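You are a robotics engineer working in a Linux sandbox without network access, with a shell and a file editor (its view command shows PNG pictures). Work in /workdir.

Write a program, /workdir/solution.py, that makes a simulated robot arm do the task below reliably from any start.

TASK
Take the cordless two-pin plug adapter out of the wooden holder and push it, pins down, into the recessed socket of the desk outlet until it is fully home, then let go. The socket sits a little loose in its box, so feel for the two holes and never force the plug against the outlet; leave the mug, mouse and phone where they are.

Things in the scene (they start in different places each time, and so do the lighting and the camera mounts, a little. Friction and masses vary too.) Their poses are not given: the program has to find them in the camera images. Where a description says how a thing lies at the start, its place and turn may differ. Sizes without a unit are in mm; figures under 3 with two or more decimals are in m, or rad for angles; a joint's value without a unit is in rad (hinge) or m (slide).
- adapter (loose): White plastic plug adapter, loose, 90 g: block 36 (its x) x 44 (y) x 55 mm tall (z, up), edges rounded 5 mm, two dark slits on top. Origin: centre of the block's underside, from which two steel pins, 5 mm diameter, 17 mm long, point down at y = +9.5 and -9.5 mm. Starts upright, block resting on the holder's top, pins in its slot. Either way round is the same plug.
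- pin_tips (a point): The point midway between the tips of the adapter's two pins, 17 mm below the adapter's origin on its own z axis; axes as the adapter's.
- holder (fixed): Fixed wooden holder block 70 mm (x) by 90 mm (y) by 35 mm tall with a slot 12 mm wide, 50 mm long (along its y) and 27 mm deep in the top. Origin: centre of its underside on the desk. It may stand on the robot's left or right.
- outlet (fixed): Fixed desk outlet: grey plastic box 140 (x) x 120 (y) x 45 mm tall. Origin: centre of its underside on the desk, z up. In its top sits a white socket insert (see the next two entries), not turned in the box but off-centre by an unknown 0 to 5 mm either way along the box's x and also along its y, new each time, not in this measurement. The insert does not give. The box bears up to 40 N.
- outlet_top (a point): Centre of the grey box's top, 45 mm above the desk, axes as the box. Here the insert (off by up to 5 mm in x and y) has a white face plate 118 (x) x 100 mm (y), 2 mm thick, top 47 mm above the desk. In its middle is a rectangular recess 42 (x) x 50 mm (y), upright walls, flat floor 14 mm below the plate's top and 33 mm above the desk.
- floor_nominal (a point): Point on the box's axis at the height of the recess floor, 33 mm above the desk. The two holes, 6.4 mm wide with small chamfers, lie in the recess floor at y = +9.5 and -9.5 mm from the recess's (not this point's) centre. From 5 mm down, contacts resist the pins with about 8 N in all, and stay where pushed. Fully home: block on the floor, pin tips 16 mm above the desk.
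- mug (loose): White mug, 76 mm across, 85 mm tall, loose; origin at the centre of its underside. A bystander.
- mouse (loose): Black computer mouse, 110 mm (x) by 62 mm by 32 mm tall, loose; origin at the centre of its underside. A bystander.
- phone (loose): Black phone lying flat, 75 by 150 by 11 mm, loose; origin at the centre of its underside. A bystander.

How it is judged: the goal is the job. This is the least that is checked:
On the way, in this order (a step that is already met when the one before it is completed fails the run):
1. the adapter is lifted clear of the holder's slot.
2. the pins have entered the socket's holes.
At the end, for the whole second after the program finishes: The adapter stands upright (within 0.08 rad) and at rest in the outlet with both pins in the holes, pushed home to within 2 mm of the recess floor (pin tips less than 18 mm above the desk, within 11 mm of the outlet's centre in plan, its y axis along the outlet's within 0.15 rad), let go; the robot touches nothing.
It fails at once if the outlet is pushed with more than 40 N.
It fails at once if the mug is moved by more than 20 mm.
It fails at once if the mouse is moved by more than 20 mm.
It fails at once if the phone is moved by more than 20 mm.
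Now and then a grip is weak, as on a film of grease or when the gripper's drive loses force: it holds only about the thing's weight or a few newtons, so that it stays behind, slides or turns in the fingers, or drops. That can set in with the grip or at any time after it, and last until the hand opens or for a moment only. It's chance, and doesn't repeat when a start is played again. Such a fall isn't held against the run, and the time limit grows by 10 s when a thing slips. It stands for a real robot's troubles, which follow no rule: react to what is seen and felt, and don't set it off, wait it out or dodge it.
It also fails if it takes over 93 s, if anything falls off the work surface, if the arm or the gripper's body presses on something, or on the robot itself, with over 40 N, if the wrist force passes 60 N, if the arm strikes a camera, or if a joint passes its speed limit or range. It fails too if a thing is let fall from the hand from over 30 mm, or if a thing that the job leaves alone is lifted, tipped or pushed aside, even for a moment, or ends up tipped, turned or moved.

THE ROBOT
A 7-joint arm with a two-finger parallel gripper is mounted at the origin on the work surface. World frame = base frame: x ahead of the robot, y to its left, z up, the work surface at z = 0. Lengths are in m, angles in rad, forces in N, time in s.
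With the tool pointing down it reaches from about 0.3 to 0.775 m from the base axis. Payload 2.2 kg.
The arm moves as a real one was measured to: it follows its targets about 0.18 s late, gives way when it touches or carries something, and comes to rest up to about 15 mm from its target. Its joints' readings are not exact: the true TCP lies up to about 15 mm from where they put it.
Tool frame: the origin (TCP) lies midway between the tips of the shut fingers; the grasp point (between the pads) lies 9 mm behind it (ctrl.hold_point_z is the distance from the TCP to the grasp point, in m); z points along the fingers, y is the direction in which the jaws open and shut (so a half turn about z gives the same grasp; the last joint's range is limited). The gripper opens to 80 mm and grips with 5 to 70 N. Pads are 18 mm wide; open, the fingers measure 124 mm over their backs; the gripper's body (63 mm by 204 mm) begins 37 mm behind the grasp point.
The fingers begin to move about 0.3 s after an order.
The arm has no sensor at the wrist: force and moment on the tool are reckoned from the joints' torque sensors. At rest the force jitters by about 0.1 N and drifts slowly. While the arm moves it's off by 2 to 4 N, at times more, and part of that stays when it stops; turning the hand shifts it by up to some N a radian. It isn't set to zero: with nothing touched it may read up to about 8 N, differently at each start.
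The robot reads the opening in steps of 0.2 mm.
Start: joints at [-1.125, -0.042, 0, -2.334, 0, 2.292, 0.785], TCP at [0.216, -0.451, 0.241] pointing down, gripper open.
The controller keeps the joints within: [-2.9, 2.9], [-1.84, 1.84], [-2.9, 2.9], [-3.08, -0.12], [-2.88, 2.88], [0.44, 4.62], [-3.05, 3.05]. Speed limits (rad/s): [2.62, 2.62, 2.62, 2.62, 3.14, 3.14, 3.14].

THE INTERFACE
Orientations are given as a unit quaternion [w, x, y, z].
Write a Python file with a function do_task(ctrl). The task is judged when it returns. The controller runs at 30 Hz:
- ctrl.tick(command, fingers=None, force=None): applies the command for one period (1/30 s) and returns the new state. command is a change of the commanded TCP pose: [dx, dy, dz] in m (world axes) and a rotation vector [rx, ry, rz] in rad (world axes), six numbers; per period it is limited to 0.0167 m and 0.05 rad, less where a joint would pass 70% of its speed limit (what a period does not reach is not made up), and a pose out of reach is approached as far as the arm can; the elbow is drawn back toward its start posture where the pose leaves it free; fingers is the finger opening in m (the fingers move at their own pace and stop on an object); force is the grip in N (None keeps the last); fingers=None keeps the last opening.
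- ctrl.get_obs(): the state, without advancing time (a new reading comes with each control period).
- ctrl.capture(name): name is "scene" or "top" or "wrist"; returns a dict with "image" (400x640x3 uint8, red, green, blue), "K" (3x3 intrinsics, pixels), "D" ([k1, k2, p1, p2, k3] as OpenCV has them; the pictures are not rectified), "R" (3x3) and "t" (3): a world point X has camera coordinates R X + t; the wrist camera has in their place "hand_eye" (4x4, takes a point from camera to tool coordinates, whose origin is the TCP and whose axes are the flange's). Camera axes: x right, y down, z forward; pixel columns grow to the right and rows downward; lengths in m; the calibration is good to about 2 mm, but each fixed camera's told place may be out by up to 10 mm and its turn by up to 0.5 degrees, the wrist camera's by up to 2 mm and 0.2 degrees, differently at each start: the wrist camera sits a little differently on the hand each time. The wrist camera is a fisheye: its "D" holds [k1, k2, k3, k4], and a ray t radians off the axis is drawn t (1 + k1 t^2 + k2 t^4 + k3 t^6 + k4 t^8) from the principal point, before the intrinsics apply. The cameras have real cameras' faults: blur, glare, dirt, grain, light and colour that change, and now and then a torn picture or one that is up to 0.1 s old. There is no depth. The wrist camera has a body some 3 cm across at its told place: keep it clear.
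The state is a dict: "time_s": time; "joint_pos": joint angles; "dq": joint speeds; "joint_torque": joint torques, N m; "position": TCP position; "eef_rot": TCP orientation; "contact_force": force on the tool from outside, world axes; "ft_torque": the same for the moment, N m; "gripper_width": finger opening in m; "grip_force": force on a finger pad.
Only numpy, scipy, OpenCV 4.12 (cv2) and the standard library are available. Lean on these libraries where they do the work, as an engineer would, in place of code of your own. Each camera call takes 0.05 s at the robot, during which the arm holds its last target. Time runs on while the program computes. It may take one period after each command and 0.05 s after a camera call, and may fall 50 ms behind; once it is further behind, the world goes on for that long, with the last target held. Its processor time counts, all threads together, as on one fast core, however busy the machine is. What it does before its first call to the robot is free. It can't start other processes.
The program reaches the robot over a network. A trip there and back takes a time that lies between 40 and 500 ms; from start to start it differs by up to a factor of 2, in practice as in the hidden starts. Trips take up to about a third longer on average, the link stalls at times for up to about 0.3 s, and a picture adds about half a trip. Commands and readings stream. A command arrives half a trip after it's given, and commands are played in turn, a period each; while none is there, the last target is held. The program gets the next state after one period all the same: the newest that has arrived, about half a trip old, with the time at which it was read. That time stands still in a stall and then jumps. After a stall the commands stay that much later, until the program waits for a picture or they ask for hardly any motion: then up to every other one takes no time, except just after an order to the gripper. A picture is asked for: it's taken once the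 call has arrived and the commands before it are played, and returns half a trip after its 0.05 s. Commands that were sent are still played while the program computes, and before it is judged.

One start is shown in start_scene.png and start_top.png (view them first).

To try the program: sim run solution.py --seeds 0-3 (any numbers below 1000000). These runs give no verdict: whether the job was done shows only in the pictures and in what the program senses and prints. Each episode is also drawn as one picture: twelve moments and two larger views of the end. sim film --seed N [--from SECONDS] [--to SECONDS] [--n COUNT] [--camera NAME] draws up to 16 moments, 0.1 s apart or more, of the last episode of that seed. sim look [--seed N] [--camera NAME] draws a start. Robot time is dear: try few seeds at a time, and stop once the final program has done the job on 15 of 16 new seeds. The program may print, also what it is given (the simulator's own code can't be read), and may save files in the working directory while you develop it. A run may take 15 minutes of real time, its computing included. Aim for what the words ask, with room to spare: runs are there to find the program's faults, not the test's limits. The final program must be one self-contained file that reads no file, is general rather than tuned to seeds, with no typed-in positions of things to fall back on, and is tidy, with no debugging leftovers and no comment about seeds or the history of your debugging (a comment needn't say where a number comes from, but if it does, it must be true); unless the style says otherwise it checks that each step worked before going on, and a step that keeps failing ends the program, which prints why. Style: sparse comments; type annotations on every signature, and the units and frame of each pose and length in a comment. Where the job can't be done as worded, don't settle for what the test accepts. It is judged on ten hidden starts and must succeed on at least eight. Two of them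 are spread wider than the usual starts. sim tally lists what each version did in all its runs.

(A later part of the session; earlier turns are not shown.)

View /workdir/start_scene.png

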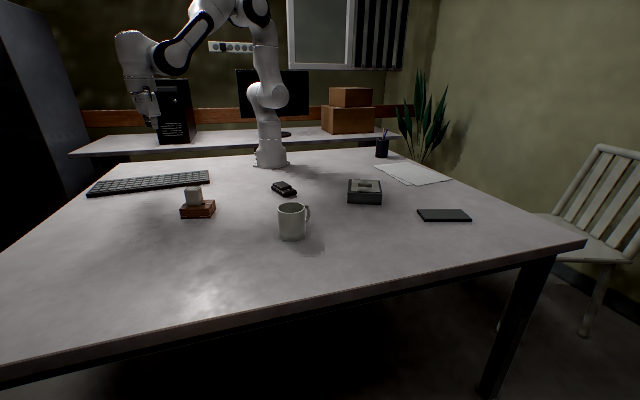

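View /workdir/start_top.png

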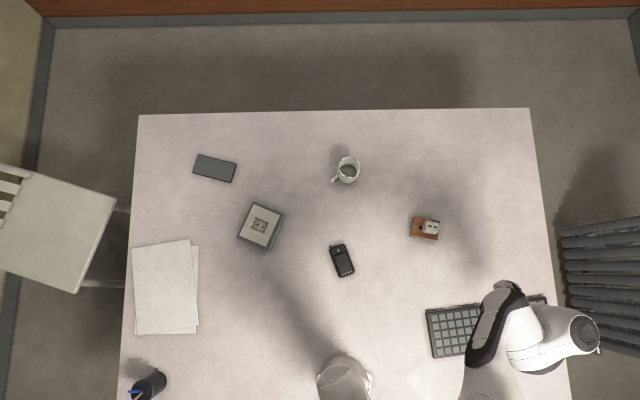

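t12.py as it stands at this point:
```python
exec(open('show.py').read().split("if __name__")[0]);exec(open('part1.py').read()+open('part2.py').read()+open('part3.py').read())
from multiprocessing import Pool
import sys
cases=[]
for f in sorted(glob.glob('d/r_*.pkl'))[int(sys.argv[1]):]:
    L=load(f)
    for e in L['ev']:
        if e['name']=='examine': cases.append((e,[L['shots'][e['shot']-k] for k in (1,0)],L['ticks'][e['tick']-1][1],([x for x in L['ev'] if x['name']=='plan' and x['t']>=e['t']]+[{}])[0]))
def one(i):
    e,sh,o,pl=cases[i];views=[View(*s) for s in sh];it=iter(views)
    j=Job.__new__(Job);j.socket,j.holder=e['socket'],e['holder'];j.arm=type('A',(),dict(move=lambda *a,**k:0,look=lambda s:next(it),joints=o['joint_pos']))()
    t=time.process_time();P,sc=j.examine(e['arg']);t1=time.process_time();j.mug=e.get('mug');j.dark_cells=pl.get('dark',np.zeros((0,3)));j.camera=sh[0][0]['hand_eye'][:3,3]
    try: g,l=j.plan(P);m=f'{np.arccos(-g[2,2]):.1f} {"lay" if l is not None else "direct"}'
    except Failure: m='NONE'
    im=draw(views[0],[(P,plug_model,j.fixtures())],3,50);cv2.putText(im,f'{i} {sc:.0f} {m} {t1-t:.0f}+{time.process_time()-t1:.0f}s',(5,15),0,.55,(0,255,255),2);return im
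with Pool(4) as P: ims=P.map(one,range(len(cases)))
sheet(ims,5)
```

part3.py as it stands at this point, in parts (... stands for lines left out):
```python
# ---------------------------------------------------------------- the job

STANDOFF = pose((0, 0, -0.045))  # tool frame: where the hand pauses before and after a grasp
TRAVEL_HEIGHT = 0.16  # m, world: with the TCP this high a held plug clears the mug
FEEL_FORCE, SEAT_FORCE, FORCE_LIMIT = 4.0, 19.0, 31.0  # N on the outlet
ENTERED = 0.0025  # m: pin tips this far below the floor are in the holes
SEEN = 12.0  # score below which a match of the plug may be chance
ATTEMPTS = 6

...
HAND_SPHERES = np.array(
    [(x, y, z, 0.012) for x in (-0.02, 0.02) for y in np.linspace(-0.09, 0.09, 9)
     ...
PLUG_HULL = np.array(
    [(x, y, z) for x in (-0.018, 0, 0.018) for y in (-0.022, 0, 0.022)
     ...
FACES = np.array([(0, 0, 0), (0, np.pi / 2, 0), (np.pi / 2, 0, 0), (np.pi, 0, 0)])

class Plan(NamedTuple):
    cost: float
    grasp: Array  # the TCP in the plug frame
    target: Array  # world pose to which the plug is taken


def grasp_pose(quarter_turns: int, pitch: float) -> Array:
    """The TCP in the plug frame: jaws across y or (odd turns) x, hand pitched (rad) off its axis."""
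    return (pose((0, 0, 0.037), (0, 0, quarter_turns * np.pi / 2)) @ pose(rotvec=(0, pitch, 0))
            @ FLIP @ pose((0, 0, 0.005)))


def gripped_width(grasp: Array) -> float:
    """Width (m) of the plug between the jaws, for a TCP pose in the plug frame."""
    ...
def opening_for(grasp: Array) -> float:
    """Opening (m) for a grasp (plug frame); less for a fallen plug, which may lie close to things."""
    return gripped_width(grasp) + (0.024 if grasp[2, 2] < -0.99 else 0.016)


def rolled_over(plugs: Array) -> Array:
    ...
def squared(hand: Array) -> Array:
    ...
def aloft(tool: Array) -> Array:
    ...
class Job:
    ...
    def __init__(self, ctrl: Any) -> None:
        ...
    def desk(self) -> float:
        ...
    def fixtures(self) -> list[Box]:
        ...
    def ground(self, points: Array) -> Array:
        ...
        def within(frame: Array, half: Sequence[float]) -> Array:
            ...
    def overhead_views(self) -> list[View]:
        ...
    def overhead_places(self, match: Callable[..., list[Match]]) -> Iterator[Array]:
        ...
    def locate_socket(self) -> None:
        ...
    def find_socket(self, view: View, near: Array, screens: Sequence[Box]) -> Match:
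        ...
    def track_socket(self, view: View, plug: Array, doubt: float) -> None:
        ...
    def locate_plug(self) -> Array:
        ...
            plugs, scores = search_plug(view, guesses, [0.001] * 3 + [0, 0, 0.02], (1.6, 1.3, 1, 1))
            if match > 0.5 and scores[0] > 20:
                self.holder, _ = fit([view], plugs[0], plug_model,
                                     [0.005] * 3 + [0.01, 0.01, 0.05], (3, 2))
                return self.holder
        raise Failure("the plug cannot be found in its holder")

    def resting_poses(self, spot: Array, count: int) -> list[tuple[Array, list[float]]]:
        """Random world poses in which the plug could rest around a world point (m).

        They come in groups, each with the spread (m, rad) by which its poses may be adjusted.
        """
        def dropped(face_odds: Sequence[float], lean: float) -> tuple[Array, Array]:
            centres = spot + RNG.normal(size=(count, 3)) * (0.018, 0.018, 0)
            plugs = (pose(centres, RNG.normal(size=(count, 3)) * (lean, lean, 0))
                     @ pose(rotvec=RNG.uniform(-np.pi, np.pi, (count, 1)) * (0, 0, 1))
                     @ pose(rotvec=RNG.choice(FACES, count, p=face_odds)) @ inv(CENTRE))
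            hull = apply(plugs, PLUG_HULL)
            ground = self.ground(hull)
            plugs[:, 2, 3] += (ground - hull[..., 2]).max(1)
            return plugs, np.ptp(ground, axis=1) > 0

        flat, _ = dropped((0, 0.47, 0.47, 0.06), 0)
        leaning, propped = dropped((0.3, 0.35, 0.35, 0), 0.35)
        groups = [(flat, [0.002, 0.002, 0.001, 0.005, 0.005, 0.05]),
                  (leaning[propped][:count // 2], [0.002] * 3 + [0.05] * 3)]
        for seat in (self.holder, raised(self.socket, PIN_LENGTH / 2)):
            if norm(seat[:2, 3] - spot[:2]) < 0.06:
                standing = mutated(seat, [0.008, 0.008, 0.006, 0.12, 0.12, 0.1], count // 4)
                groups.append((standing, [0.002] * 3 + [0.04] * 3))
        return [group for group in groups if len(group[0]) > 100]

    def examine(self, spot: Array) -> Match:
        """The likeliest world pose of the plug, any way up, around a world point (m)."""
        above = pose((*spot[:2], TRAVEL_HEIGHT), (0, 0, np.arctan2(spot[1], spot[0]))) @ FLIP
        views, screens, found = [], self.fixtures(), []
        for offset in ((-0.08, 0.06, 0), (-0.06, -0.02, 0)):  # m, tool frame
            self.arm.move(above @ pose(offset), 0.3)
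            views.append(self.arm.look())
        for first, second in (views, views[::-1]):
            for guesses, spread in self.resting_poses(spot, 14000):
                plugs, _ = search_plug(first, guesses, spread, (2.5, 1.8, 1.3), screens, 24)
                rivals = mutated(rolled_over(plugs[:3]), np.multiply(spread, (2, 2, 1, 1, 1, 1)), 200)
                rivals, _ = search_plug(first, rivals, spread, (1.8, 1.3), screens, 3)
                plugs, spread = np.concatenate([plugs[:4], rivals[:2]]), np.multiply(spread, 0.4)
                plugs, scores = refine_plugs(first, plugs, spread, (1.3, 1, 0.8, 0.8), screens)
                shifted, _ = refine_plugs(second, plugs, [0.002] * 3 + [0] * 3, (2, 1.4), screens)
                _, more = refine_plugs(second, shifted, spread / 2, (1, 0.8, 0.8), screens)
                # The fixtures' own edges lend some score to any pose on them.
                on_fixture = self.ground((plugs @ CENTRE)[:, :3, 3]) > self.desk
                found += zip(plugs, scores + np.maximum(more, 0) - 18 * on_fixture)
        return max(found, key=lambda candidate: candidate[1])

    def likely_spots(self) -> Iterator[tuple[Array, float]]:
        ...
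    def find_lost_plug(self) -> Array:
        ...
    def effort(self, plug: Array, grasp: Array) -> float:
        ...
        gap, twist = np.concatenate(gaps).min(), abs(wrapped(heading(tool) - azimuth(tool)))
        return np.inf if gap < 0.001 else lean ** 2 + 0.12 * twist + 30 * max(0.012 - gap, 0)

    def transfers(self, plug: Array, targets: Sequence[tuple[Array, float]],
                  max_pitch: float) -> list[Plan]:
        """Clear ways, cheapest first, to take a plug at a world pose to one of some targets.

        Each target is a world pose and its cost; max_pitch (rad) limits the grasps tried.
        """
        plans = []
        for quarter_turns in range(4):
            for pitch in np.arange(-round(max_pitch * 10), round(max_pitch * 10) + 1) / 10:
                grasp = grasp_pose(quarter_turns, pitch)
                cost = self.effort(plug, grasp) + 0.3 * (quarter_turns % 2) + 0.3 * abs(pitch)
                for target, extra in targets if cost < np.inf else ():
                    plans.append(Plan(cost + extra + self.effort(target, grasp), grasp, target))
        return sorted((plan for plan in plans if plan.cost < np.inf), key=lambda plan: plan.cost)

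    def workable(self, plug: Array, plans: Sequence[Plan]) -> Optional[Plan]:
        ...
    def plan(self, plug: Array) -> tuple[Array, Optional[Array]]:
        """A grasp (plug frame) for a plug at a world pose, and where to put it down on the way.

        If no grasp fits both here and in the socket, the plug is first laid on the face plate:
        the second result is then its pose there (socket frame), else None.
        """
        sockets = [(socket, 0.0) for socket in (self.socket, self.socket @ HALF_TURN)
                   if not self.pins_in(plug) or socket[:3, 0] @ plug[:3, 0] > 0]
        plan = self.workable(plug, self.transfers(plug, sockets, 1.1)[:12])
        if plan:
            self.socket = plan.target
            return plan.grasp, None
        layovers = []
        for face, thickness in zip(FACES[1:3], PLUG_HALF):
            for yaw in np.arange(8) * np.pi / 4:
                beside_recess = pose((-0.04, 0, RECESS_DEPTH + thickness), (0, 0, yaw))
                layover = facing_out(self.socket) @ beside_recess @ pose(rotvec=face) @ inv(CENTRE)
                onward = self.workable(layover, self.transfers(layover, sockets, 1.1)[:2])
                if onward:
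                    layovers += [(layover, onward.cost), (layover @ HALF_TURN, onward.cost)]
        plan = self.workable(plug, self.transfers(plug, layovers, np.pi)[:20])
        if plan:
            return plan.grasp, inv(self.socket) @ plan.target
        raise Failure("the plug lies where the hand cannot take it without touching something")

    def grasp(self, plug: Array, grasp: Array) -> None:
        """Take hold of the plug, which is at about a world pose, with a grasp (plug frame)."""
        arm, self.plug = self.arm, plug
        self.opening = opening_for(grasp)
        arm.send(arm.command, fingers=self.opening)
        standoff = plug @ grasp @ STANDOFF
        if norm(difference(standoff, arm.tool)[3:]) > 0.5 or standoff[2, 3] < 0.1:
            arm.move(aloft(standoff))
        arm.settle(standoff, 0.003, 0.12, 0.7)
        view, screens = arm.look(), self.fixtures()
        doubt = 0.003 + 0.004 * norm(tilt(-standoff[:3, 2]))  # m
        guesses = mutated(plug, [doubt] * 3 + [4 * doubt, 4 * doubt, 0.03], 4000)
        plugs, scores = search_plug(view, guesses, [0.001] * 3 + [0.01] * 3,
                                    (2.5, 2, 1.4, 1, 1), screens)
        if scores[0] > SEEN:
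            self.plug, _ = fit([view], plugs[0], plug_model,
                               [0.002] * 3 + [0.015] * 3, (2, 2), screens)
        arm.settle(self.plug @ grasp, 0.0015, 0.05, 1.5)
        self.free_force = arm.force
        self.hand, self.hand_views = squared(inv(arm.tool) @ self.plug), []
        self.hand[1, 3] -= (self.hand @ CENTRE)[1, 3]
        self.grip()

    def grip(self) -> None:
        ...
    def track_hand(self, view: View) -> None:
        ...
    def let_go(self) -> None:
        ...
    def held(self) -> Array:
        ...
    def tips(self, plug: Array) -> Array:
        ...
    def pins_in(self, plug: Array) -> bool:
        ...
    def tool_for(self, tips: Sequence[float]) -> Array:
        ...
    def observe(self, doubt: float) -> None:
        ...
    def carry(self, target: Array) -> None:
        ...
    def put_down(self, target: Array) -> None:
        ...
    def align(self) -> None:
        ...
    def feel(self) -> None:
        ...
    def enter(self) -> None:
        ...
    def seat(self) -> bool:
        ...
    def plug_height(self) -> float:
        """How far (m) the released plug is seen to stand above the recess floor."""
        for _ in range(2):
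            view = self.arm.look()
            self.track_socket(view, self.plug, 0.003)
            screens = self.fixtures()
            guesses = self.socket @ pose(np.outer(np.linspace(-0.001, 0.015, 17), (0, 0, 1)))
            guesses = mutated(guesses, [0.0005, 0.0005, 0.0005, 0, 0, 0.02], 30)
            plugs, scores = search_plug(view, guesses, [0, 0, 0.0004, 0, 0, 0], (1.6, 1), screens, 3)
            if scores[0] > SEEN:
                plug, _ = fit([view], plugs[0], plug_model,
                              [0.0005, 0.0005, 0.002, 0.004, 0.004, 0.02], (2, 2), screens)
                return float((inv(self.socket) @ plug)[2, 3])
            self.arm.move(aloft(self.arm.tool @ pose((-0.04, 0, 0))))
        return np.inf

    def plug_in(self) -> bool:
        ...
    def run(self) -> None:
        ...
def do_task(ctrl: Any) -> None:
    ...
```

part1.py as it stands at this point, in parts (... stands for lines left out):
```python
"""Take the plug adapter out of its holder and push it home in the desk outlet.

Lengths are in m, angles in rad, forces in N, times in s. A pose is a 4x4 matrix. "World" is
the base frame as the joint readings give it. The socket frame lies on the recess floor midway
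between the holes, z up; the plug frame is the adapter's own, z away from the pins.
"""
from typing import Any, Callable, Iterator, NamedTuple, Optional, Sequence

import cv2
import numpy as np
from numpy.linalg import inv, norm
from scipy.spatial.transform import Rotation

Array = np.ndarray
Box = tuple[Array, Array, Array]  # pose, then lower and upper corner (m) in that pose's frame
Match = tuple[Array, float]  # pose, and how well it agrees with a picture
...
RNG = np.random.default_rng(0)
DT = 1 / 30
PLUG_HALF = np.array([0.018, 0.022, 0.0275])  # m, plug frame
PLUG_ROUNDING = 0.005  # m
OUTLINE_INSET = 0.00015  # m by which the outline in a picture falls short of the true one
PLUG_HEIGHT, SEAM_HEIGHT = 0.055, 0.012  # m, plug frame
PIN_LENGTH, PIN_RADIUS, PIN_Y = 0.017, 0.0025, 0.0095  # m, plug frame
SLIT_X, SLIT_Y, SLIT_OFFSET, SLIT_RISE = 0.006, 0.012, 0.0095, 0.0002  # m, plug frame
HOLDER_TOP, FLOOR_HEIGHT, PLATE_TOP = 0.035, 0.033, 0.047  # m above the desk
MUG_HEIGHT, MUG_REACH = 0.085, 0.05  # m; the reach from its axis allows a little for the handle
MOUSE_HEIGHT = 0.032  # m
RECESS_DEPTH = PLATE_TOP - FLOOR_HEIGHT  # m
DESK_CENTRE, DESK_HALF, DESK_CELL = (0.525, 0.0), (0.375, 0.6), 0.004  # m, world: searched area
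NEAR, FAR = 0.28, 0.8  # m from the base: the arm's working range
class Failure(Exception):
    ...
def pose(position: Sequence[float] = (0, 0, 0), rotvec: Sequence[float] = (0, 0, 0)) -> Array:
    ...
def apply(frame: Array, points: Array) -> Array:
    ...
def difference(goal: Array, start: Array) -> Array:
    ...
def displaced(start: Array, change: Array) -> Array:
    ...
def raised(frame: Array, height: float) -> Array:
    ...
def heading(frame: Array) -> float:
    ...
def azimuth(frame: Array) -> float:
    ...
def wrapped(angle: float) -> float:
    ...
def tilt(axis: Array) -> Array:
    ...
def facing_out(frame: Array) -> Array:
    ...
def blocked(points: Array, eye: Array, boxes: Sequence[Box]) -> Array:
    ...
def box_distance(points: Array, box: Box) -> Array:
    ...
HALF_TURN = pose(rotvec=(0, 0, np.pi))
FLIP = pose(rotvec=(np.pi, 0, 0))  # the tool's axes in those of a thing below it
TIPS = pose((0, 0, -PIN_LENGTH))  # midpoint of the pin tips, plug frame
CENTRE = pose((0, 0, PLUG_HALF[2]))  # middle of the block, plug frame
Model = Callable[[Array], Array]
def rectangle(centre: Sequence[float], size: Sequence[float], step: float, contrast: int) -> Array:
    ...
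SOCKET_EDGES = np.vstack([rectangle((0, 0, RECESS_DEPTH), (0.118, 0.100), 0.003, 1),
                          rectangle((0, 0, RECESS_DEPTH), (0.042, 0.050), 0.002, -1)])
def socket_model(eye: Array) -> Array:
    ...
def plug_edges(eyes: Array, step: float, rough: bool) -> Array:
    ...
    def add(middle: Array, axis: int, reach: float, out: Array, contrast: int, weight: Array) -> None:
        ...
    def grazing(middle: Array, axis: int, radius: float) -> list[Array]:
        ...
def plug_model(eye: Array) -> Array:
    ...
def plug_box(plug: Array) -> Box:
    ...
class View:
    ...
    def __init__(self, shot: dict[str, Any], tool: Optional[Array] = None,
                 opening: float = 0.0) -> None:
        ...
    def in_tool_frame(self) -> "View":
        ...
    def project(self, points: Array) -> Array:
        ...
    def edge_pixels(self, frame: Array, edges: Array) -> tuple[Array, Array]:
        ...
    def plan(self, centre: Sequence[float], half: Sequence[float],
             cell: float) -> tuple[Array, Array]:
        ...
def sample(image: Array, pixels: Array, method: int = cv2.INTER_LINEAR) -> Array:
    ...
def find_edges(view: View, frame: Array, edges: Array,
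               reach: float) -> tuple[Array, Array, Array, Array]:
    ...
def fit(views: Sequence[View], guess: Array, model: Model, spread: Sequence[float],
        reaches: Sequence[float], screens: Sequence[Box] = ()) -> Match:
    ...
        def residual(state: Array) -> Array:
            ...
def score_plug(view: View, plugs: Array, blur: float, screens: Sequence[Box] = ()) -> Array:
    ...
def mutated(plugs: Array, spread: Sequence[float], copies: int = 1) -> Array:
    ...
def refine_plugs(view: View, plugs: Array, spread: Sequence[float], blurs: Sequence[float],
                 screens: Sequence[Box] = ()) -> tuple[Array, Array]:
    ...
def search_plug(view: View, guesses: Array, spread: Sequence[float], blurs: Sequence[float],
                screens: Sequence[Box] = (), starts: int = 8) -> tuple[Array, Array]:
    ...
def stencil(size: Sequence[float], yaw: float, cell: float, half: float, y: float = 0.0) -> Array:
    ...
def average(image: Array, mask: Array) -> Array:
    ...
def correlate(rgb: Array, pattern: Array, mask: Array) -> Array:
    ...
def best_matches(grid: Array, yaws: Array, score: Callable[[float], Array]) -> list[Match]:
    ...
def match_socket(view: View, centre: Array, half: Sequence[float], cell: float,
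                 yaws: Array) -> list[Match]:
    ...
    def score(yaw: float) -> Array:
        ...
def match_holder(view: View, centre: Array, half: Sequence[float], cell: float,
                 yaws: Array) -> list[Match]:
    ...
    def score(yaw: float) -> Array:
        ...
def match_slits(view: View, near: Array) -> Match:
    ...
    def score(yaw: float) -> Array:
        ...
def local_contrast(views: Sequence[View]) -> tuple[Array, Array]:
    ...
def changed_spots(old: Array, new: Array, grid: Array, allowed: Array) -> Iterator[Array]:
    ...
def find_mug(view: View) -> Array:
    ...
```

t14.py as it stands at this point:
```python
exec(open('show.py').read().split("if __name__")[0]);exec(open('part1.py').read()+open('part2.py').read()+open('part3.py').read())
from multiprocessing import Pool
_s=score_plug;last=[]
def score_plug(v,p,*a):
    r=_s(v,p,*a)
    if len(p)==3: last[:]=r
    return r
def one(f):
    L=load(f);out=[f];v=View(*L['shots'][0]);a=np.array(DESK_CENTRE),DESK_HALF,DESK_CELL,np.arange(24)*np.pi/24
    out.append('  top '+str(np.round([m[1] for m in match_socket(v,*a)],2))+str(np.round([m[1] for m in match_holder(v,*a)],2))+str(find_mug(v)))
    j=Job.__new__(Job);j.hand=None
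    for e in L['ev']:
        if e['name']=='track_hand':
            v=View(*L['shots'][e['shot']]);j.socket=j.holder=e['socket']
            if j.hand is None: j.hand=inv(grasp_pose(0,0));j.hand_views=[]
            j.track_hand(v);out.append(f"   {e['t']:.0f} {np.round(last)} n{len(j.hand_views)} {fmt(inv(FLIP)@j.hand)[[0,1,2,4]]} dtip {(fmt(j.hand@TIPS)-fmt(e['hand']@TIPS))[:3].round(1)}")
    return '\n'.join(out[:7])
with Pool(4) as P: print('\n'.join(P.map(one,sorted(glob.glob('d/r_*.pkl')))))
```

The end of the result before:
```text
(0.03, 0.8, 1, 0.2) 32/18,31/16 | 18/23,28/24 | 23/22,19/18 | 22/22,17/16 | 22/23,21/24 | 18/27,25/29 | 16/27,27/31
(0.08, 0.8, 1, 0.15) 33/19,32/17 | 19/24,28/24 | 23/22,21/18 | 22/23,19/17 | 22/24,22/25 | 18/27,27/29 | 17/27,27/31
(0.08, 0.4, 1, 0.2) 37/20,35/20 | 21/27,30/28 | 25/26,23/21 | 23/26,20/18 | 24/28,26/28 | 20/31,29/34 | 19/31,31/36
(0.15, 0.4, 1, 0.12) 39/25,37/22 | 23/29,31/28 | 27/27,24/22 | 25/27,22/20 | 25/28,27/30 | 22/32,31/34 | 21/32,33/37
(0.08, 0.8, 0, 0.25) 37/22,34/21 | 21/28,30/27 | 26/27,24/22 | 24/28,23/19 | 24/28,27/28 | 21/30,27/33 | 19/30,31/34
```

```bash
cd /workdir; python3 - <<'E'
def rep(a,b,n=1):
    global s
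    assert s.count(a)==n,(a,s.count(a))
    s=s.replace(a,b)
s=open('part3.py').read()
rep('''def grasp_pose(quarter_turns: int, pitch: float) -> Array:
    """The TCP in the plug frame: jaws across y or (odd turns) x, hand pitched (rad) off its axis."""
    return (pose((0, 0, 0.037), (0, 0, quarter_turns * np.pi / 2))''','''def grasp_pose(quarter_turns: int, pitch: float, height: float) -> Array:
    """The TCP in the plug frame, for a grip at a height (m) on the block.

    The jaws close across y or, with odd turns, x; the hand is pitched (rad) off the plug's axis.
    """
    return (pose((0, 0, height), (0, 0, quarter_turns * np.pi / 2))''')
rep('''                  max_pitch: float) -> list[Plan]:''','''                  pitches: Array, heights: Sequence[float]) -> list[Plan]:''')
rep("max_pitch (rad) limits the grasps tried.","pitches (rad) and heights (m) are the grasps'.")
a=s.index('        for quarter_turns in range(4):');b=s.index('        return sorted((plan')
s=s[:a]+'''        for quarter_turns, pitch, height in product(range(4), pitches, heights):
            grasp = grasp_pose(quarter_turns, pitch, height)
            cost = (self.effort(plug, grasp) + 0.3 * (quarter_turns % 2) + 0.3 * abs(pitch)
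                    + 10 * abs(height - GRIP_HEIGHT))
            for target, extra in targets if cost < np.inf else ():
                plans.append(Plan(cost + extra + self.effort(target, grasp), grasp, target))
'''+s[b:]
rep('''        plan = self.workable(plug, self.transfers(plug, sockets, 1.1)[:12])''','''        steep = np.linspace(-1.1, 1.1, 23), [GRIP_HEIGHT]
        plan = self.workable(plug, self.transfers(plug, sockets, *steep)[:12])''')
rep("self.transfers(layover, sockets, 1.1)","self.transfers(layover, sockets, *steep)")
rep('''        plan = self.workable(plug, self.transfers(plug, layovers, np.pi)[:20])''','''        any_way = np.arange(-12, 12) * np.pi / 12, [0.012, 0.025, GRIP_HEIGHT, 0.046]
        plan = self.workable(plug, self.transfers(plug, layovers, *any_way)[:20])''')
rep("STANDOFF =","GRIP_HEIGHT = 0.037  # m, plug frame\nSTANDOFF =")
rep("    return gripped_width(grasp) + (0.024 if grasp[2, 2] < -0.99 else 0.016)","    return 0.068 if grasp[2, 2] < -0.99 else 0.058")
rep("def resting_poses(self, spot: Array, count: int)","def resting_poses(self, view: View, spot: Array, count: int)")
rep("self.resting_poses(spot, 14000)","self.resting_poses(first, spot, 14000)")
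rep('''                standing = mutated(seat, [0.008, 0.008, 0.006, 0.12, 0.12, 0.1], count // 4)
''','''                under_slits, _ = match_slits(view, pose((*spot[:2] - seat[:2, 3], 0)) @ seat)
                standing = mutated(np.array([seat, under_slits]),
                                   [0.005, 0.005, 0.007, 0.12, 0.12, 0.06], count // 5)
''')
rep('''        if scores[0] > SEEN:
            self.plug, _ = fit([view], plugs[0], plug_model,
                               [0.002] * 3 + [0.015] * 3, (2, 2), screens)
''','''        if abs(plug[2, 2]) < 0.3:
            rivals, rival_scores = search_plug(view, rolled_over(guesses), *adjustment, screens)
            if rival_scores[0] > max(scores[0] + 4, SEEN):
                self.known = rivals[0]
                raise Mishap("the plug lies on another face than it seemed")
        if scores[0] > SEEN:
            self.plug, _ = fit([view], plugs[0], plug_model,
                               [0.002] * 3 + [0.015] * 3, (2, 2), screens)
''')
rep('''        plugs, scores = search_plug(view, guesses, [0.001] * 3 + [0.01] * 3,
                                    (2.5, 2, 1.4, 1, 1), screens)
''','''        adjustment = [0.0012] * 3 + [0.012] * 3, (3, 2.5, 2, 1.6, 1.3, 1, 1)
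        plugs, scores = search_plug(view, guesses, *adjustment, screens)
''')
rep("doubt = 0.003 + 0.004 * norm(tilt(-standoff[:3, 2]))  # m","doubt = 0.003 if plug[2, 2] > 0.95 else 0.005  # m")
rep("[doubt] * 3 + [4 * doubt, 4 * doubt, 0.03], 4000","[doubt] * 3 + [0.02, 0.02, 0.03], 5000")
open('part3.py','w').write(s)
s=open('part1.py').read();rep('from typing','from itertools import product\nfrom typing');open('part1.py','w').write(s)
E
sed -i 's/grasp_pose(0,0)/grasp_pose(0,0,.037)/' t14.py
OMP_NUM_THREADS=1 python3 t12.py 0;  (cat part1.py part2.py part3.py devtail.py; echo 'WINDOW=(8,150)'; cat extra3.py) > dev.py; sim run dev.py --seeds 26-31 | grep -v -e drawn -e 'printed:' -e RAISED
```

View /workdir/m.png

```text
seed 26: ran (37.25 s, 1.79 s of it while the program computed)
  peaks (forces smoothed over 0.04 s; joint_speed as a share of its limit): {'wrist_N': 17.84, 'joint_speed': 0.23}
    4.2 locate_socket 605.5 -114.5 36.4 -0.0 -0.0 -317.1 q[1.]
    6.6 locate_plug 511.0 62.8 37.7 -5.1 0.5 236.2 sc 51 q[0.8]
    6.6 plan 0.0 0.0 -32.0 0.0 0.0 0.0 q[]
    12.9 grasp sc [51.2 49.5] q[0.78]
       drop at tick 125
    16.6 track_hand n1 sc 53 -2.1 -0.1 -31.2 0.4 5.0 0.5 q[0.88 0.89 0.89]
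    20.4 track_hand n1 sc 51 -7.8 0.3 -51.8 1.1 -11.7 0.8 q[0.37 0.79 0.76]
    23.2 track_hand n2 sc 47 -8.0 0.3 -51.6 2.9 -5.3 0.3 q[0.62 0.74 0.72]
    23.2 align tips [-0.4  1.  18.1] F [ 2.3 -1.5 -2.7] q[]
    28.0 feel tips [-2.1  1.2 -3.3] F [ 3.5 -0.9  0.6] q[]
    28.9 track_hand n3 sc 48 -7.4 -0.6 -50.3 -6.4 10.2 4.6 q[0.58 0.64 0.63]
    28.9 enter tips [-1.3  0.6 -4.5] F [ 2.1 -0.9  1.6] q[]
    33.1 seat tips [  1.3   0.6 -17.4] F [ 0.6 -0.6 19.1] q[]
    35.8 plug_height -1.0 q[0.93]
    the plug is home
    /workdir/d/r_1799220388.8.pkl
seed 27: ran (53.57 s, 6.15 s of it while the program computed)
  peaks (forces smoothed over 0.04 s; joint_speed as a share of its limit): {'wrist_N': 18.41, 'joint_speed': 0.39}
    5.1 locate_socket 645.8 103.0 34.7 -0.0 -0.0 -281.9 q[1.]
    7.6 locate_plug 540.0 -84.4 38.2 0.1 1.5 -154.8 sc 54 q[0.94]
    7.6 plan 0.0 0.0 -32.0 0.0 0.0 0.0 q[]
    14.0 grasp sc [53.5 53.5] q[0.91]
       drop at tick 85
    17.3 track_hand n1 sc 50 -2.6 -1.1 -33.1 3.3 -12.0 2.7 q[0.83 0.95 0.91]
    the plug slipped out of the fingers
    24.5 examine 629.7 101.3 52.4 -236.8 29.8 2854.2 spot [0.636 0.1   0.124] sc 93 q[]
    24.5 plan 0.0 0.0 -32.0 -0.0 0.0 -3141.6 q[]
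    34.8 grasp sc [13.  55.5] q[0.92]
    37.5 track_hand n1 sc 51 -2.4 -1.3 -31.5 -4.1 3.1 -3140.9 q[0.36 0.91 0.91]
    41.4 track_hand n2 sc 50 -2.2 -1.5 -31.2 -9.6 1.5 -3140.3 q[0.93 0.93 0.93]
    41.4 align tips [-2.5 -0.3 19.6] F [-1.7  0.9 -0.4] q[]
    44.5 feel tips [ 0.5  0.2 -3.1] F [-0.2  2.4  1.3] q[]
    45.4 track_hand n3 sc 51 -2.1 -1.6 -31.1 -11.8 0.3 -3139.6 q[0.94 0.94 0.93]
    45.4 enter tips [ 0.4  0.5 -4.7] F [-1.3  1.3  2.8] q[]
    49.5 seat tips [ -0.    0.2 -17.2] F [-3.9  0.1 16.4] q[]
    52.1 plug_height 0.3 q[0.99]
    the plug is home
    /workdir/d/r_1799220454.0.pkl
seed 28: ran (56.43 s, 6.4 s of it while the program computed)
  peaks (forces smoothed over 0.04 s; joint_speed as a share of its limit): {'wrist_N': 18.54, 'joint_speed': 0.59}
    3.5 locate_socket 404.1 -225.6 34.4 0.0 0.0 472.8 q[1.]
    6.4 locate_plug 682.3 129.0 38.0 -10.4 1.1 -454.1 sc 59 q[0.97]
    6.4 plan 0.0 0.0 -32.0 0.0 0.0 0.0 q[]
    12.3 grasp sc [58.5 58.7] q[0.94]
       drop at tick 66
    the plug slipped out of the fingers
    23.6 examine 401.7 -210.4 65.5 1971.5 450.7 -1983.5 spot [ 0.411 -0.216  0.031] sc 42 q[]
    23.6 plan 3.2 0.0 -33.2 0.0 700.0 0.0 q[]
    36.6 grasp sc [53.2 17.3] q[0.92]
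    42.0 track_hand n1 sc 58 -18.6 0.5 -25.4 -0.7 650.8 -0.5 q[0.44 0.77 0.78]
    45.7 track_hand n2 sc 56 -18.5 0.5 -25.5 -0.7 649.6 -0.6 q[0.74 0.69 0.76]
    45.7 align tips [-0.4 -1.8 19.3] F [-4.6  2.5  2.3] q[]
    48.9 feel tips [ 1.5  0.1 -3.1] F [-3.1  1.1  4. ] q[]
    49.7 track_hand n3 sc 60 -18.7 0.5 -25.4 -0.4 652.5 -0.5 q[0.95 0.95 0.82]
    49.7 enter tips [ 1.3  0.4 -5.1] F [-4.2  1.2  4.8] q[]
    52.8 seat tips [  2.2  -0.3 -17.2] F [-8.7  3.1 20.2] q[]
    55.0 plug_height 0.5 q[0.86]
    the plug is home
    /workdir/d/r_1799220478.0.pkl
seed 29: ran (33.67 s, 1.53 s of it while the program computed)
  peaks (forces smoothed over 0.04 s; joint_speed as a share of its limit): {'wrist_N': 16.11, 'joint_speed': 0.33}
    4.2 locate_socket 520.8 -143.7 36.7 0.0 0.0 -97.0 q[1.]
    7.0 locate_plug 517.2 254.6 38.4 -1.5 -3.6 -211.1 sc 57 q[0.96]
    7.0 plan 0.0 0.0 -32.0 0.0 0.0 0.0 q[]
    13.3 grasp sc [57.1 56.9] q[0.98]
       drop at tick 126
    17.3 track_hand n1 sc 51 -2.6 -0.8 -31.0 1.4 9.2 1.2 q[0.91 0.9  0.9 ]
    21.1 track_hand n1 sc 56 -3.7 -0.7 -48.1 0.1 12.6 1.0 q[0.46 0.88 0.88]
    21.1 align tips [-2.2  1.   2. ] F [-6.1  2.6 -0.4] q[]
    25.3 feel tips [-1.4 -0.8 -3.9] F [-4.6  2.4 -0.8] q[]
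    26.3 track_hand n2 sc 55 -2.4 -0.7 -47.8 0.5 -4.4 1.7 q[0.84 0.84 0.78]
    26.3 enter tips [-0.1 -1.1 -5. ] F [-4.5  3.5  0.3] q[]
    29.7 seat tips [  0.3  -1.  -17.3] F [-6.6  6.2 17.3] q[]
    32.2 plug_height 0.3 q[0.94]
    the plug is home
    /workdir/d/r_1799220375.0.pkl
seed 30: ran (55.18 s, 5.56 s of it while the program computed)
  peaks (forces smoothed over 0.04 s; joint_speed as a share of its limit): {'wrist_N': 17.93, 'joint_speed': 0.37}
    3.8 locate_socket 517.1 -227.5 35.0 -0.0 -0.0 -370.1 q[1.]
    6.8 locate_plug 489.0 180.2 36.2 6.5 -3.9 106.7 sc 52 q[0.9]
    6.8 plan 0.0 0.0 -32.0 0.0 0.0 0.0 q[]
    13.4 grasp sc [52.  53.6] q[0.96]
       drop at tick 91
    17.4 track_hand n1 sc 9 -0.7 -1.0 -30.8 -0.6 -5.9 -0.2 q[0.25 0.48 0.23]
    the plug slipped out of the fingers
    27.3 examine 504.7 -216.0 50.8 -20.9 -149.5 -361.0 spot [ 0.539 -0.265  0.032] sc 87 q[]
    27.3 plan 0.0 0.0 -32.0 0.0 0.0 0.0 q[]
    37.1 grasp sc [12.5 54.8] q[0.95]
    39.9 track_hand n1 sc 57 0.4 -0.5 -31.3 4.5 2.6 3.3 q[0.84 0.86 0.85]
    43.0 track_hand n2 sc 55 0.4 -0.5 -31.3 5.8 1.0 4.0 q[0.81 0.82 0.84]
    43.0 align tips [ 0.7 -0.7 20.2] F [-0.6 -2.   0. ] q[]
    46.3 feel tips [-0.8 -0.1 -3.2] F [ 1.4 -2.8  1.8] q[]
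    47.4 track_hand n3 sc 55 0.6 -0.5 -31.3 6.0 -1.7 5.0 q[0.79 0.78 0.82]
    47.4 enter tips [-0.8 -0.4 -4.9] F [ 1.2 -2.9  4. ] q[]
    51.0 seat tips [ -0.7  -0.3 -17.3] F [-1.9 -2.3 21.6] q[]
    53.7 plug_height -0.1 q[0.91]
    the plug is home
    /workdir/d/r_1799220581.2.pkl
seed 31: ran (57.95 s, 6.41 s of it while the program computed)
  peaks (forces smoothed over 0.04 s; joint_speed as a share of its limit): {'wrist_N': 19.22, 'joint_speed': 0.49}
    5.6 locate_socket 562.0 179.4 35.5 -0.0 -0.0 -305.7 q[1.]
    8.5 locate_plug 595.0 -298.2 39.3 1.6 -0.5 -16.0 sc 39 q[0.63]
    8.5 plan 0.0 0.0 -32.0 0.0 0.0 0.0 q[]
    15.5 grasp sc [39.1 41.3] q[0.7]
       drop at tick 127
    19.7 track_hand n1 sc 49 -0.7 -1.9 -29.9 -2.5 -20.0 -2.0 q[0.66 0.8  0.83]
    the plug slipped out of the fingers
    27.6 examine 546.5 180.6 54.7 -59.0 -166.7 -470.4 spot [0.558 0.179 0.106] sc 77 q[]
    27.6 plan 0.0 0.0 -32.0 0.0 0.0 0.0 q[]
    38.9 grasp sc [11.5 53.2] q[0.9]
    41.5 track_hand n1 sc 44 -0.6 -1.5 -30.5 -3.2 -16.4 -2.1 q[0.72 0.61 0.72]
    45.2 track_hand n2 sc 46 -0.7 -1.6 -30.5 -5.0 -16.4 -3.2 q[0.75 0.83 0.76]
    45.2 align tips [ 1.4  0.7 19.6] F [-3.4 -1.3 -0.3] q[]
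    49.5 feel tips [-1.3  0.8 -3.3] F [-2.2  2.2  1.7] q[]
    50.4 track_hand n3 sc 43 -0.8 -1.6 -30.6 -6.3 -17.7 -4.1 q[0.82 0.76 0.75]
    50.4 enter tips [-0.1  1.8 -5.9] F [-5.8 -2.1  4.9] q[]
    54.0 seat tips [ -0.4   1.7 -18.2] F [-6.9 -2.5 20.6] q[]
    56.5 plug_height 0.8 q[0.89]
    the plug is home
    /workdir/d/r_1799220598.3.pkl
6 run
```

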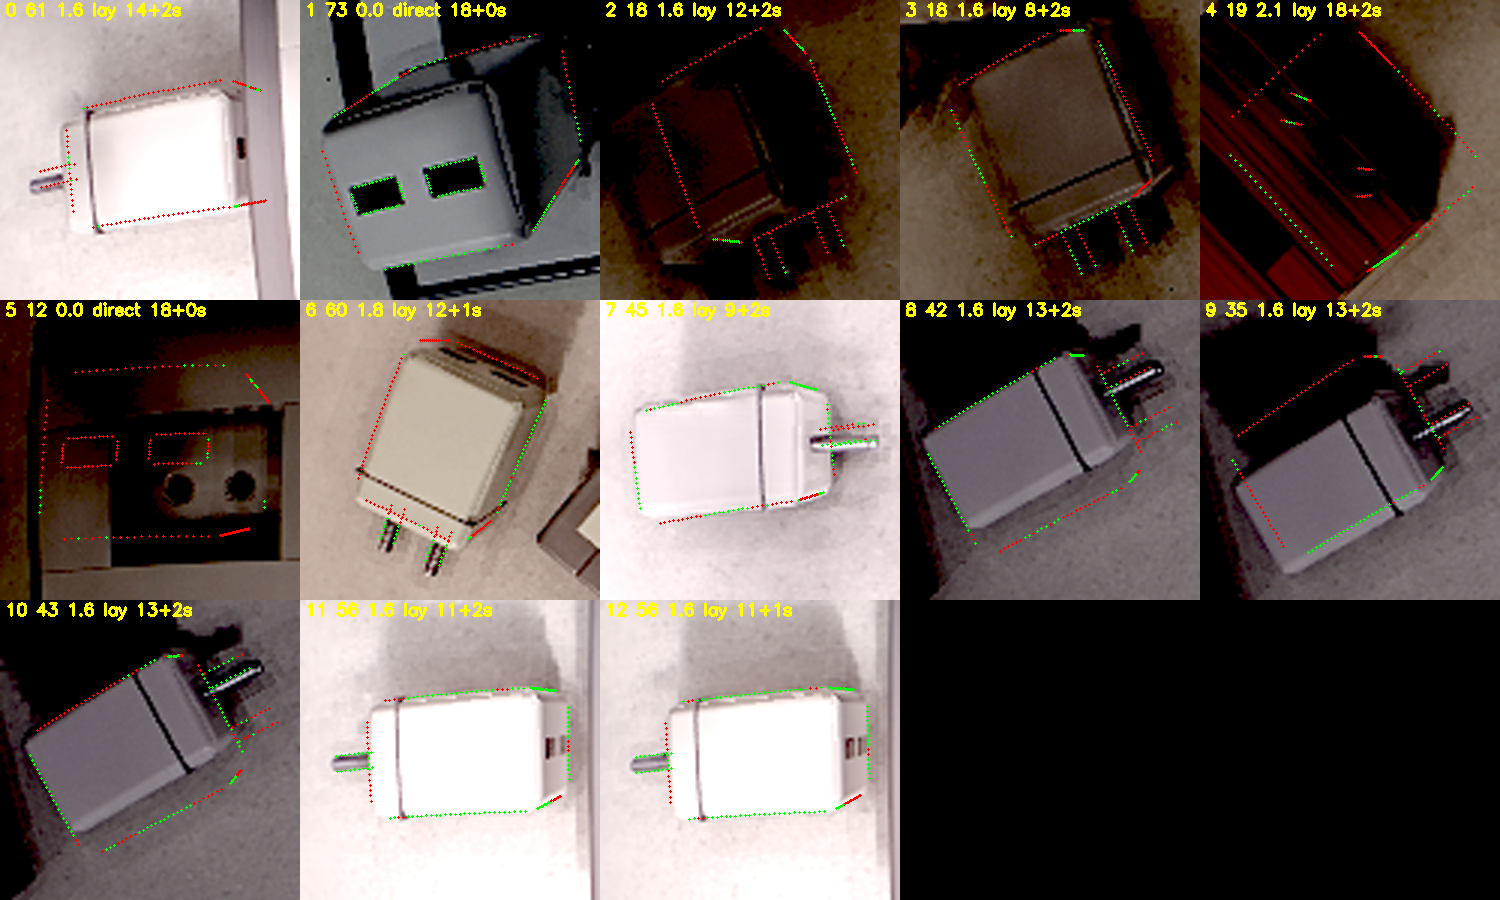

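```bash
cd /workdir; cat > extra4.py <<'E'
# dev only: the grip goes weak from the first descent until the hand opens
_feel=Job.feel;W=dict(on=False,done=False)
def feel(s):
    if not W['done']: W.update(on=True,done=True);s.arm.send(s.arm.command,force=5.)
    _feel(s)
Job.feel=feel
if HIDE:
    _gf=Arm.grips_firmly.fget;Arm.grips_firmly=property(lambda s:W['on'] or _gf(s))
_f=Arm.fingers
def fingers(s,*a): W['on']=False;_f(s,*a)
Arm.fingers=fingers
E
B="part1.py part2.py part3.py devtail.py"; F='grep -v -e drawn -e printed: -e RAISED -e locate_'
(cat $B; echo 'HIDE=True'; cat extra4.py) > dev.py; sim run dev.py --seeds 32 | $F
(cat $B; echo 'HIDE=False'; cat extra4.py) > dev.py; sim run dev.py --seeds 33 | $F
(cat $B; echo 'WINDOW=(4,24)'; cat extra3.py) > dev.py; sim run dev.py --seeds 34-35 | $F
(cat $B; echo 'WINDOW=(30,52)'; cat extra3.py) > dev.py; sim run dev.py --seeds 36-38 | $F
```

```text
seed 32: ran (55.94 s, 5.61 s of it while the program computed)
  peaks (forces smoothed over 0.04 s; joint_speed as a share of its limit): {'wrist_N': 18.0, 'joint_speed': 0.3}
    9.9 plan 0.0 0.0 -32.0 0.0 0.0 0.0 q[]
    15.8 grasp sc [37.8 46.4] q[0.67]
    20.1 track_hand n1 sc 51 -2.1 -0.5 -31.0 -1.3 20.9 -0.4 q[0.69 0.92 0.92]
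    24.5 track_hand n2 sc 49 -2.1 -0.5 -30.8 -1.4 24.6 -0.4 q[0.84 0.85 0.88]
    24.5 align tips [-0.  -1.7 18.6] F [ 2.  -0.7 -0.3] q[]
    28.3 feel tips [-1.2 -0.  -3.5] F [2.  0.  2.9] q[]
    29.4 track_hand n3 sc 48 -2.1 -0.5 -30.9 -1.6 24.4 -0.4 q[0.76 0.8  0.83]
    29.4 enter tips [-0.8 -0.4 -4.6] F [ 1.3 -0.4  5.6] q[]
    33.0 seat tips [  0.3   0.4 -30.6] F [ 1.4  0.2 12.4] q[]
    the plug is not home yet
    38.6 examine 552.4 215.3 37.2 67.5 -14.8 169.5 spot [0.554 0.211 0.058] sc 68 q[]
    38.6 plan 0.0 0.0 -32.0 0.0 0.0 0.0 q[]
    49.3 grasp sc [ 8.  46.2] q[0.85]
    52.0 seat tips [  0.2   0.7 -17.8] F [-1.7 -1.1 21. ] q[]
    54.4 plug_height -0.2 q[0.8]
    the plug is home
    /workdir/d/r_1799220775.6.pkl
1 run
seed 33: ran (38.05 s, 1.72 s of it while the program computed)
  peaks (forces smoothed over 0.04 s; joint_speed as a share of its limit): {'wrist_N': 17.7, 'joint_speed': 0.3}
    9.4 plan 0.0 0.0 -32.0 0.0 0.0 0.0 q[]
    15.4 grasp sc [51.1 48.9] q[0.82]
    19.9 track_hand n1 sc 52 -2.6 -0.7 -31.8 -0.2 10.7 -0.8 q[0.68 0.9  0.9 ]
    23.2 track_hand n2 sc 50 -2.5 -0.9 -31.5 -1.6 17.4 -2.0 q[0.87 0.86 0.88]
    23.2 align tips [-0.  -1.8 18.4] F [-1.  -2.5 -0. ] q[]
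    26.4 feel tips [-0.7 -0.4 -3.3] F [ 0.7 -0.9  2.9] q[]
    27.2 track_hand n3 sc 52 -2.3 -1.0 -31.5 -1.4 13.5 -1.7 q[0.87 0.8  0.88]
    27.2 enter tips [-0.2 -0.8 -4.1] F [ 0.1 -1.   5.2] q[]
    the grip has gone weak: gripping again
    30.2 track_hand n1 sc 55 -1.9 -0.7 -31.7 -0.6 20.6 -0.7 q[0.93 0.78 0.94]
    34.1 seat tips [  0.7   0.3 -17.2] F [-2.  -1.7 19.7] q[]
    36.6 plug_height 0.2 q[0.89]
    the plug is home
    /workdir/d/r_1799220874.1.pkl
1 run
seed 34: stopped at 93.01 s: out of time (93.01 s, 4.79 s of it while the program computed)
  peaks (forces smoothed over 0.04 s; joint_speed as a share of its limit): {'wrist_N': 14.94, 'joint_speed': 0.46}
    7.1 plan 0.0 0.0 -32.0 0.0 0.0 0.0 q[]
    13.4 grasp sc [57.4 58.7] q[0.95]
       drop at tick 13
    the plug slipped out of the fingers
    26.1 examine 332.2 236.1 20.8 265.9 1552.0 -255.4 spot [0.367 0.222 0.033] sc 48 q[]
    26.1 plan 3.2 0.0 -33.2 -1077.2 0.0 -2951.1 q[]
    38.5 grasp sc [33.7 24.5] q[0.9]
    43.9 track_hand n1 sc 22 25.7 -0.6 -25.5 -1000.4 1.2 2977.6 q[0.43 0.59 0.58]
    47.6 track_hand n2 sc 23 25.7 -0.6 -25.6 -992.0 2.6 2980.1 q[0.6  0.57 0.58]
    47.6 align tips [-0.4 -0.1 19.1] F [-2.8  0.8  2.6] q[]
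    58.6 feel tips [ 2.3 -1.6 -3.6] F [-8.3 -0.4  5.5] q[]
    59.7 track_hand n3 sc 21 25.4 -0.6 -25.8 -989.8 4.4 2980.1 q[0.63 0.69 0.6 ]
    the pins have not found the holes: lifting and aiming again
    63.0 track_hand n3 sc 24 24.7 -0.3 -26.5 -975.1 4.4 2984.7 q[0.54 0.64 0.61]
    63.0 align tips [ 0.5  0.7 19.4] F [-4.   0.5  1. ] q[]
    74.3 feel tips [-0.2 -2.8 -0.3] F [-4.2 -2.   8.8] q[]
    75.4 track_hand n3 sc 23 24.6 -0.4 -26.3 -967.1 4.6 2987.9 q[0.71 0.62 0.64]
    the pins have not found the holes: lifting and aiming again
    78.1 track_hand n3 sc 25 24.8 -0.3 -26.2 -983.9 4.7 2982.1 q[0.59 0.61 0.63]
    78.1 align tips [-0.4 -0.2 21.3] F [-3.4  0.6  1.3] q[]
    89.4 feel tips [-3.   0.9 -0.1] F [-3.9 -2.4 12.4] q[]
    90.6 track_hand n3 sc 23 24.9 -0.5 -25.9 -983.4 5.0 2983.0 q[0.66 0.65 0.66]
    the pins do not find the holes with this grip
    /workdir/d/r_1799221143.5.pkl
seed 35: ran (79.34 s, 5.13 s of it while the program computed)
  peaks (forces smoothed over 0.04 s; joint_speed as a share of its limit): {'wrist_N': 16.16, 'joint_speed': 0.52}
    8.4 plan 0.0 0.0 -32.0 0.0 0.0 0.0 q[]
    14.9 grasp sc [60. 59.] q[0.84]
       drop at tick 22
    the plug slipped out of the fingers
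    26.2 examine 249.2 -299.1 18.9 -1991.2 -389.6 -2025.3 spot [ 0.312 -0.295  0.031] sc 61 q[]
    26.2 plan -4.8 0.0 -35.7 1912.5 0.0 -2492.4 LAYOVER -40.0 27.5 32.0 1209.2 -1209.2 1209.2 q[]
    36.8 grasp sc [54.4 14.7] q[0.97]
    laying the plug on the face plate to change the grasp
    41.5 track_hand n1 sc 52 -36.4 -1.3 -2.2 1925.8 -0.1 2480.5 q[0.94 0.99 0.96]
    46.8 put_down  q[]
    47.3 plan -3.2 0.0 -33.2 0.0 -700.0 -0.0 q[]
    58.3 grasp sc [24.  18.3] q[0.81]
    63.2 track_hand n1 sc 36 23.4 -0.2 -23.9 4.1 -697.8 1.2 q[0.32 0.61 0.66]
    67.1 track_hand n2 sc 31 22.5 -0.9 -24.1 1.6 -643.4 2.0 q[0.71 0.79 0.76]
    67.1 align tips [-0.2  0.1 17.5] F [ 2.6  2.7 -4.5] q[]
    70.6 feel tips [-3.  -0.1 -3.2] F [ 0.6  1.5 -1.2] q[]
    71.6 track_hand n3 sc 27 22.4 -0.8 -24.3 2.2 -640.8 2.0 q[0.72 0.72 0.79]
    71.6 enter tips [-3.1 -0.5 -5.3] F [-0.4  0.5  1.3] q[]
    75.4 seat tips [ -3.4  -0.5 -16.7] F [ 2.5  2.  16.6] q[]
    77.8 plug_height -1.0 q[0.62]
    the plug is home
    /workdir/d/r_1799221088.4.pkl
2 run
seed 36: ran (52.55 s, 6.39 s of it while the program computed)
  peaks (forces smoothed over 0.04 s; joint_speed as a share of its limit): {'wrist_N': 3.73, 'joint_speed': 0.53}
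    7.1 plan 0.0 0.0 -32.0 0.0 0.0 0.0 q[]
    13.3 grasp sc [53.1 53.5] q[0.9]
       drop at tick 30
    the plug slipped out of the fingers
    26.9 examine 620.9 104.9 38.4 -116.5 -118.7 -3064.9 spot [0.665 0.091 0.031] sc 20 q[]
    26.9 plan 0.0 0.0 -32.0 -0.0 0.0 -3141.6 q[]
    the fingers did not close on the plug
    48.5 examine 630.7 98.6 46.6 1300.7 1627.6 934.6 spot [0.665 0.091 0.031] sc 21 q[]
    stopped: the plug lies where the hand cannot take it without touching something
    /workdir/d/r_1799221341.9.pkl
seed 37: ran (78.74 s, 4.64 s of it while the program computed)
  peaks (forces smoothed over 0.04 s; joint_speed as a share of its limit): {'wrist_N': 18.13, 'joint_speed': 0.45}
    9.3 plan 0.0 0.0 -32.0 0.0 0.0 0.0 q[]
    15.4 grasp sc [51.7 54.8] q[0.9]
       drop at tick 44
    the plug slipped out of the fingers
    28.2 examine 520.0 -126.3 22.0 301.3 -2070.5 -2065.2 spot [ 0.545 -0.08   0.031] sc 58 q[]
    28.2 plan -0.0 5.0 -37.0 -1209.2 -1209.2 -1209.2 LAYOVER -59.4 19.4 36.0 1482.2 613.9 613.9 q[]
    38.0 grasp sc [34.9 25.2] q[0.87]
    laying the plug on the face plate to change the grasp
    43.8 track_hand n1 sc 27 36.2 -0.3 5.3 1191.9 -1192.3 -1220.3 q[0.73 0.72 0.77]
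    49.0 put_down  q[]
    49.5 plan -0.0 3.2 -33.2 -547.7 -547.7 -1500.5 q[]
    59.0 grasp sc [30.1 19.4] q[0.8]
    63.8 track_hand n1 sc 31 19.7 0.6 -27.8 494.0 -494.4 -1513.6 q[0.47 0.49 0.49]
    67.3 track_hand n1 sc 27 20.2 1.6 -27.6 506.0 -505.5 -1512.4 q[0.54 0.61 0.63]
    67.3 align tips [ 0.3  0.7 19.1] F [ 3.4 -1.4 -1.5] q[]
    70.3 feel tips [-0.7 -0.9 -3. ] F [ 1.5 -1.6 -0. ] q[]
    71.2 track_hand n1 sc 23 21.0 0.5 -26.8 525.9 -526.5 -1505.3 q[0.76 0.64 0.49]
    71.2 enter tips [ 0.2  0.6 -6.3] F [ 0.9 -2.3 -1.3] q[]
    74.9 seat tips [ -0.1  -0.3 -17.8] F [-0.1 -2.4 14.9] q[]
    77.2 plug_height 1.3 q[0.83]
    the plug is home
    /workdir/d/r_1799221401.2.pkl
seed 38: stopped at 103.01 s: out of time (103.01 s, 10.54 s of it while the program computed)
  peaks (forces smoothed over 0.04 s; joint_speed as a share of its limit): {'wrist_N': 15.65, 'joint_speed': 0.71}
    5.7 plan 0.0 0.0 -32.0 0.0 0.0 0.0 q[]
    12.3 grasp sc [43.5 47. ] q[0.7]
       drop at tick 34
    the plug slipped out of the fingers
    24.1 examine 490.6 -115.4 21.4 1058.2 -1313.9 1057.1 spot [ 0.505 -0.151  0.033] sc 56 q[]
    24.1 plan -5.0 0.0 -37.0 2221.4 0.0 -2221.4 LAYOVER -40.0 27.5 32.0 1209.2 -1209.2 1209.2 q[]
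    35.5 grasp sc [17.2 12.9] q[0.75]
    laying the plug on the face plate to change the grasp
    39.0 track_hand n1 sc 39 -38.2 -0.7 14.3 -2249.4 -0.0 -2192.5 q[0.34 0.88 0.9 ]
    43.6 put_down  q[]
    44.0 plan -3.2 0.0 -33.2 1077.2 0.0 -2951.1 q[]
    51.9 grasp sc [49.5 14.1] q[0.88]
    57.0 track_hand n1 sc 54 -27.0 -0.5 -24.7 -1081.9 0.6 -2948.6 q[0.82 0.81 0.86]
    60.9 track_hand n2 sc 57 -24.3 -0.5 -26.8 -988.1 1.0 -2981.2 q[0.87 0.75 0.57]
    62.9 track_hand n3 sc 54 -25.0 -0.5 -26.1 -1016.1 0.8 -2971.7 q[0.78 0.65 0.78]
    62.9 align tips [ 1.6 -0.1 20.4] F [ 2.7  1.  -0.2] q[]
    68.9 feel tips [-2.8  0.1 -3.8] F [3.  1.8 0.6] q[]
    69.8 track_hand n3 sc 57 -24.1 -0.5 -26.8 -986.9 1.1 -2981.6 q[0.86 0.73 0.7 ]
    the pins have not found the holes: lifting and aiming again
    72.6 track_hand n3 sc 53 -24.2 -0.5 -26.7 -989.7 -0.1 -2980.3 q[0.74 0.75 0.74]
    72.6 align tips [ 1.4  0.7 19.7] F [ 2.2  0.4 -1.5] q[]
    81.7 feel tips [-3.8  0.6 -3.1] F [4.9 1.1 0.3] q[]
    82.8 track_hand n3 sc 54 -24.5 -0.4 -26.7 -995.8 1.2 -2979.1 q[0.73 0.69 0.75]
    82.8 enter tips [-3.5 -0.3 -5.8] F [ 5.6  1.  -0.4] q[]
    86.6 seat tips [ -3.9  -0.3 -17.1] F [ 0.5  1.6 13.1] q[]
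    88.9 plug_height 8.1 q[0.24]
    the plug is not home yet
    93.3 examine 478.8 -247.6 46.2 43.7 103.4 3138.0 spot [ 0.481 -0.243  0.062] sc 79 q[]
    93.3 plan 0.0 0.0 -32.0 -0.0 0.0 -3141.6 q[]
    /workdir/d/r_1799221489.3.pkl
3 run
```

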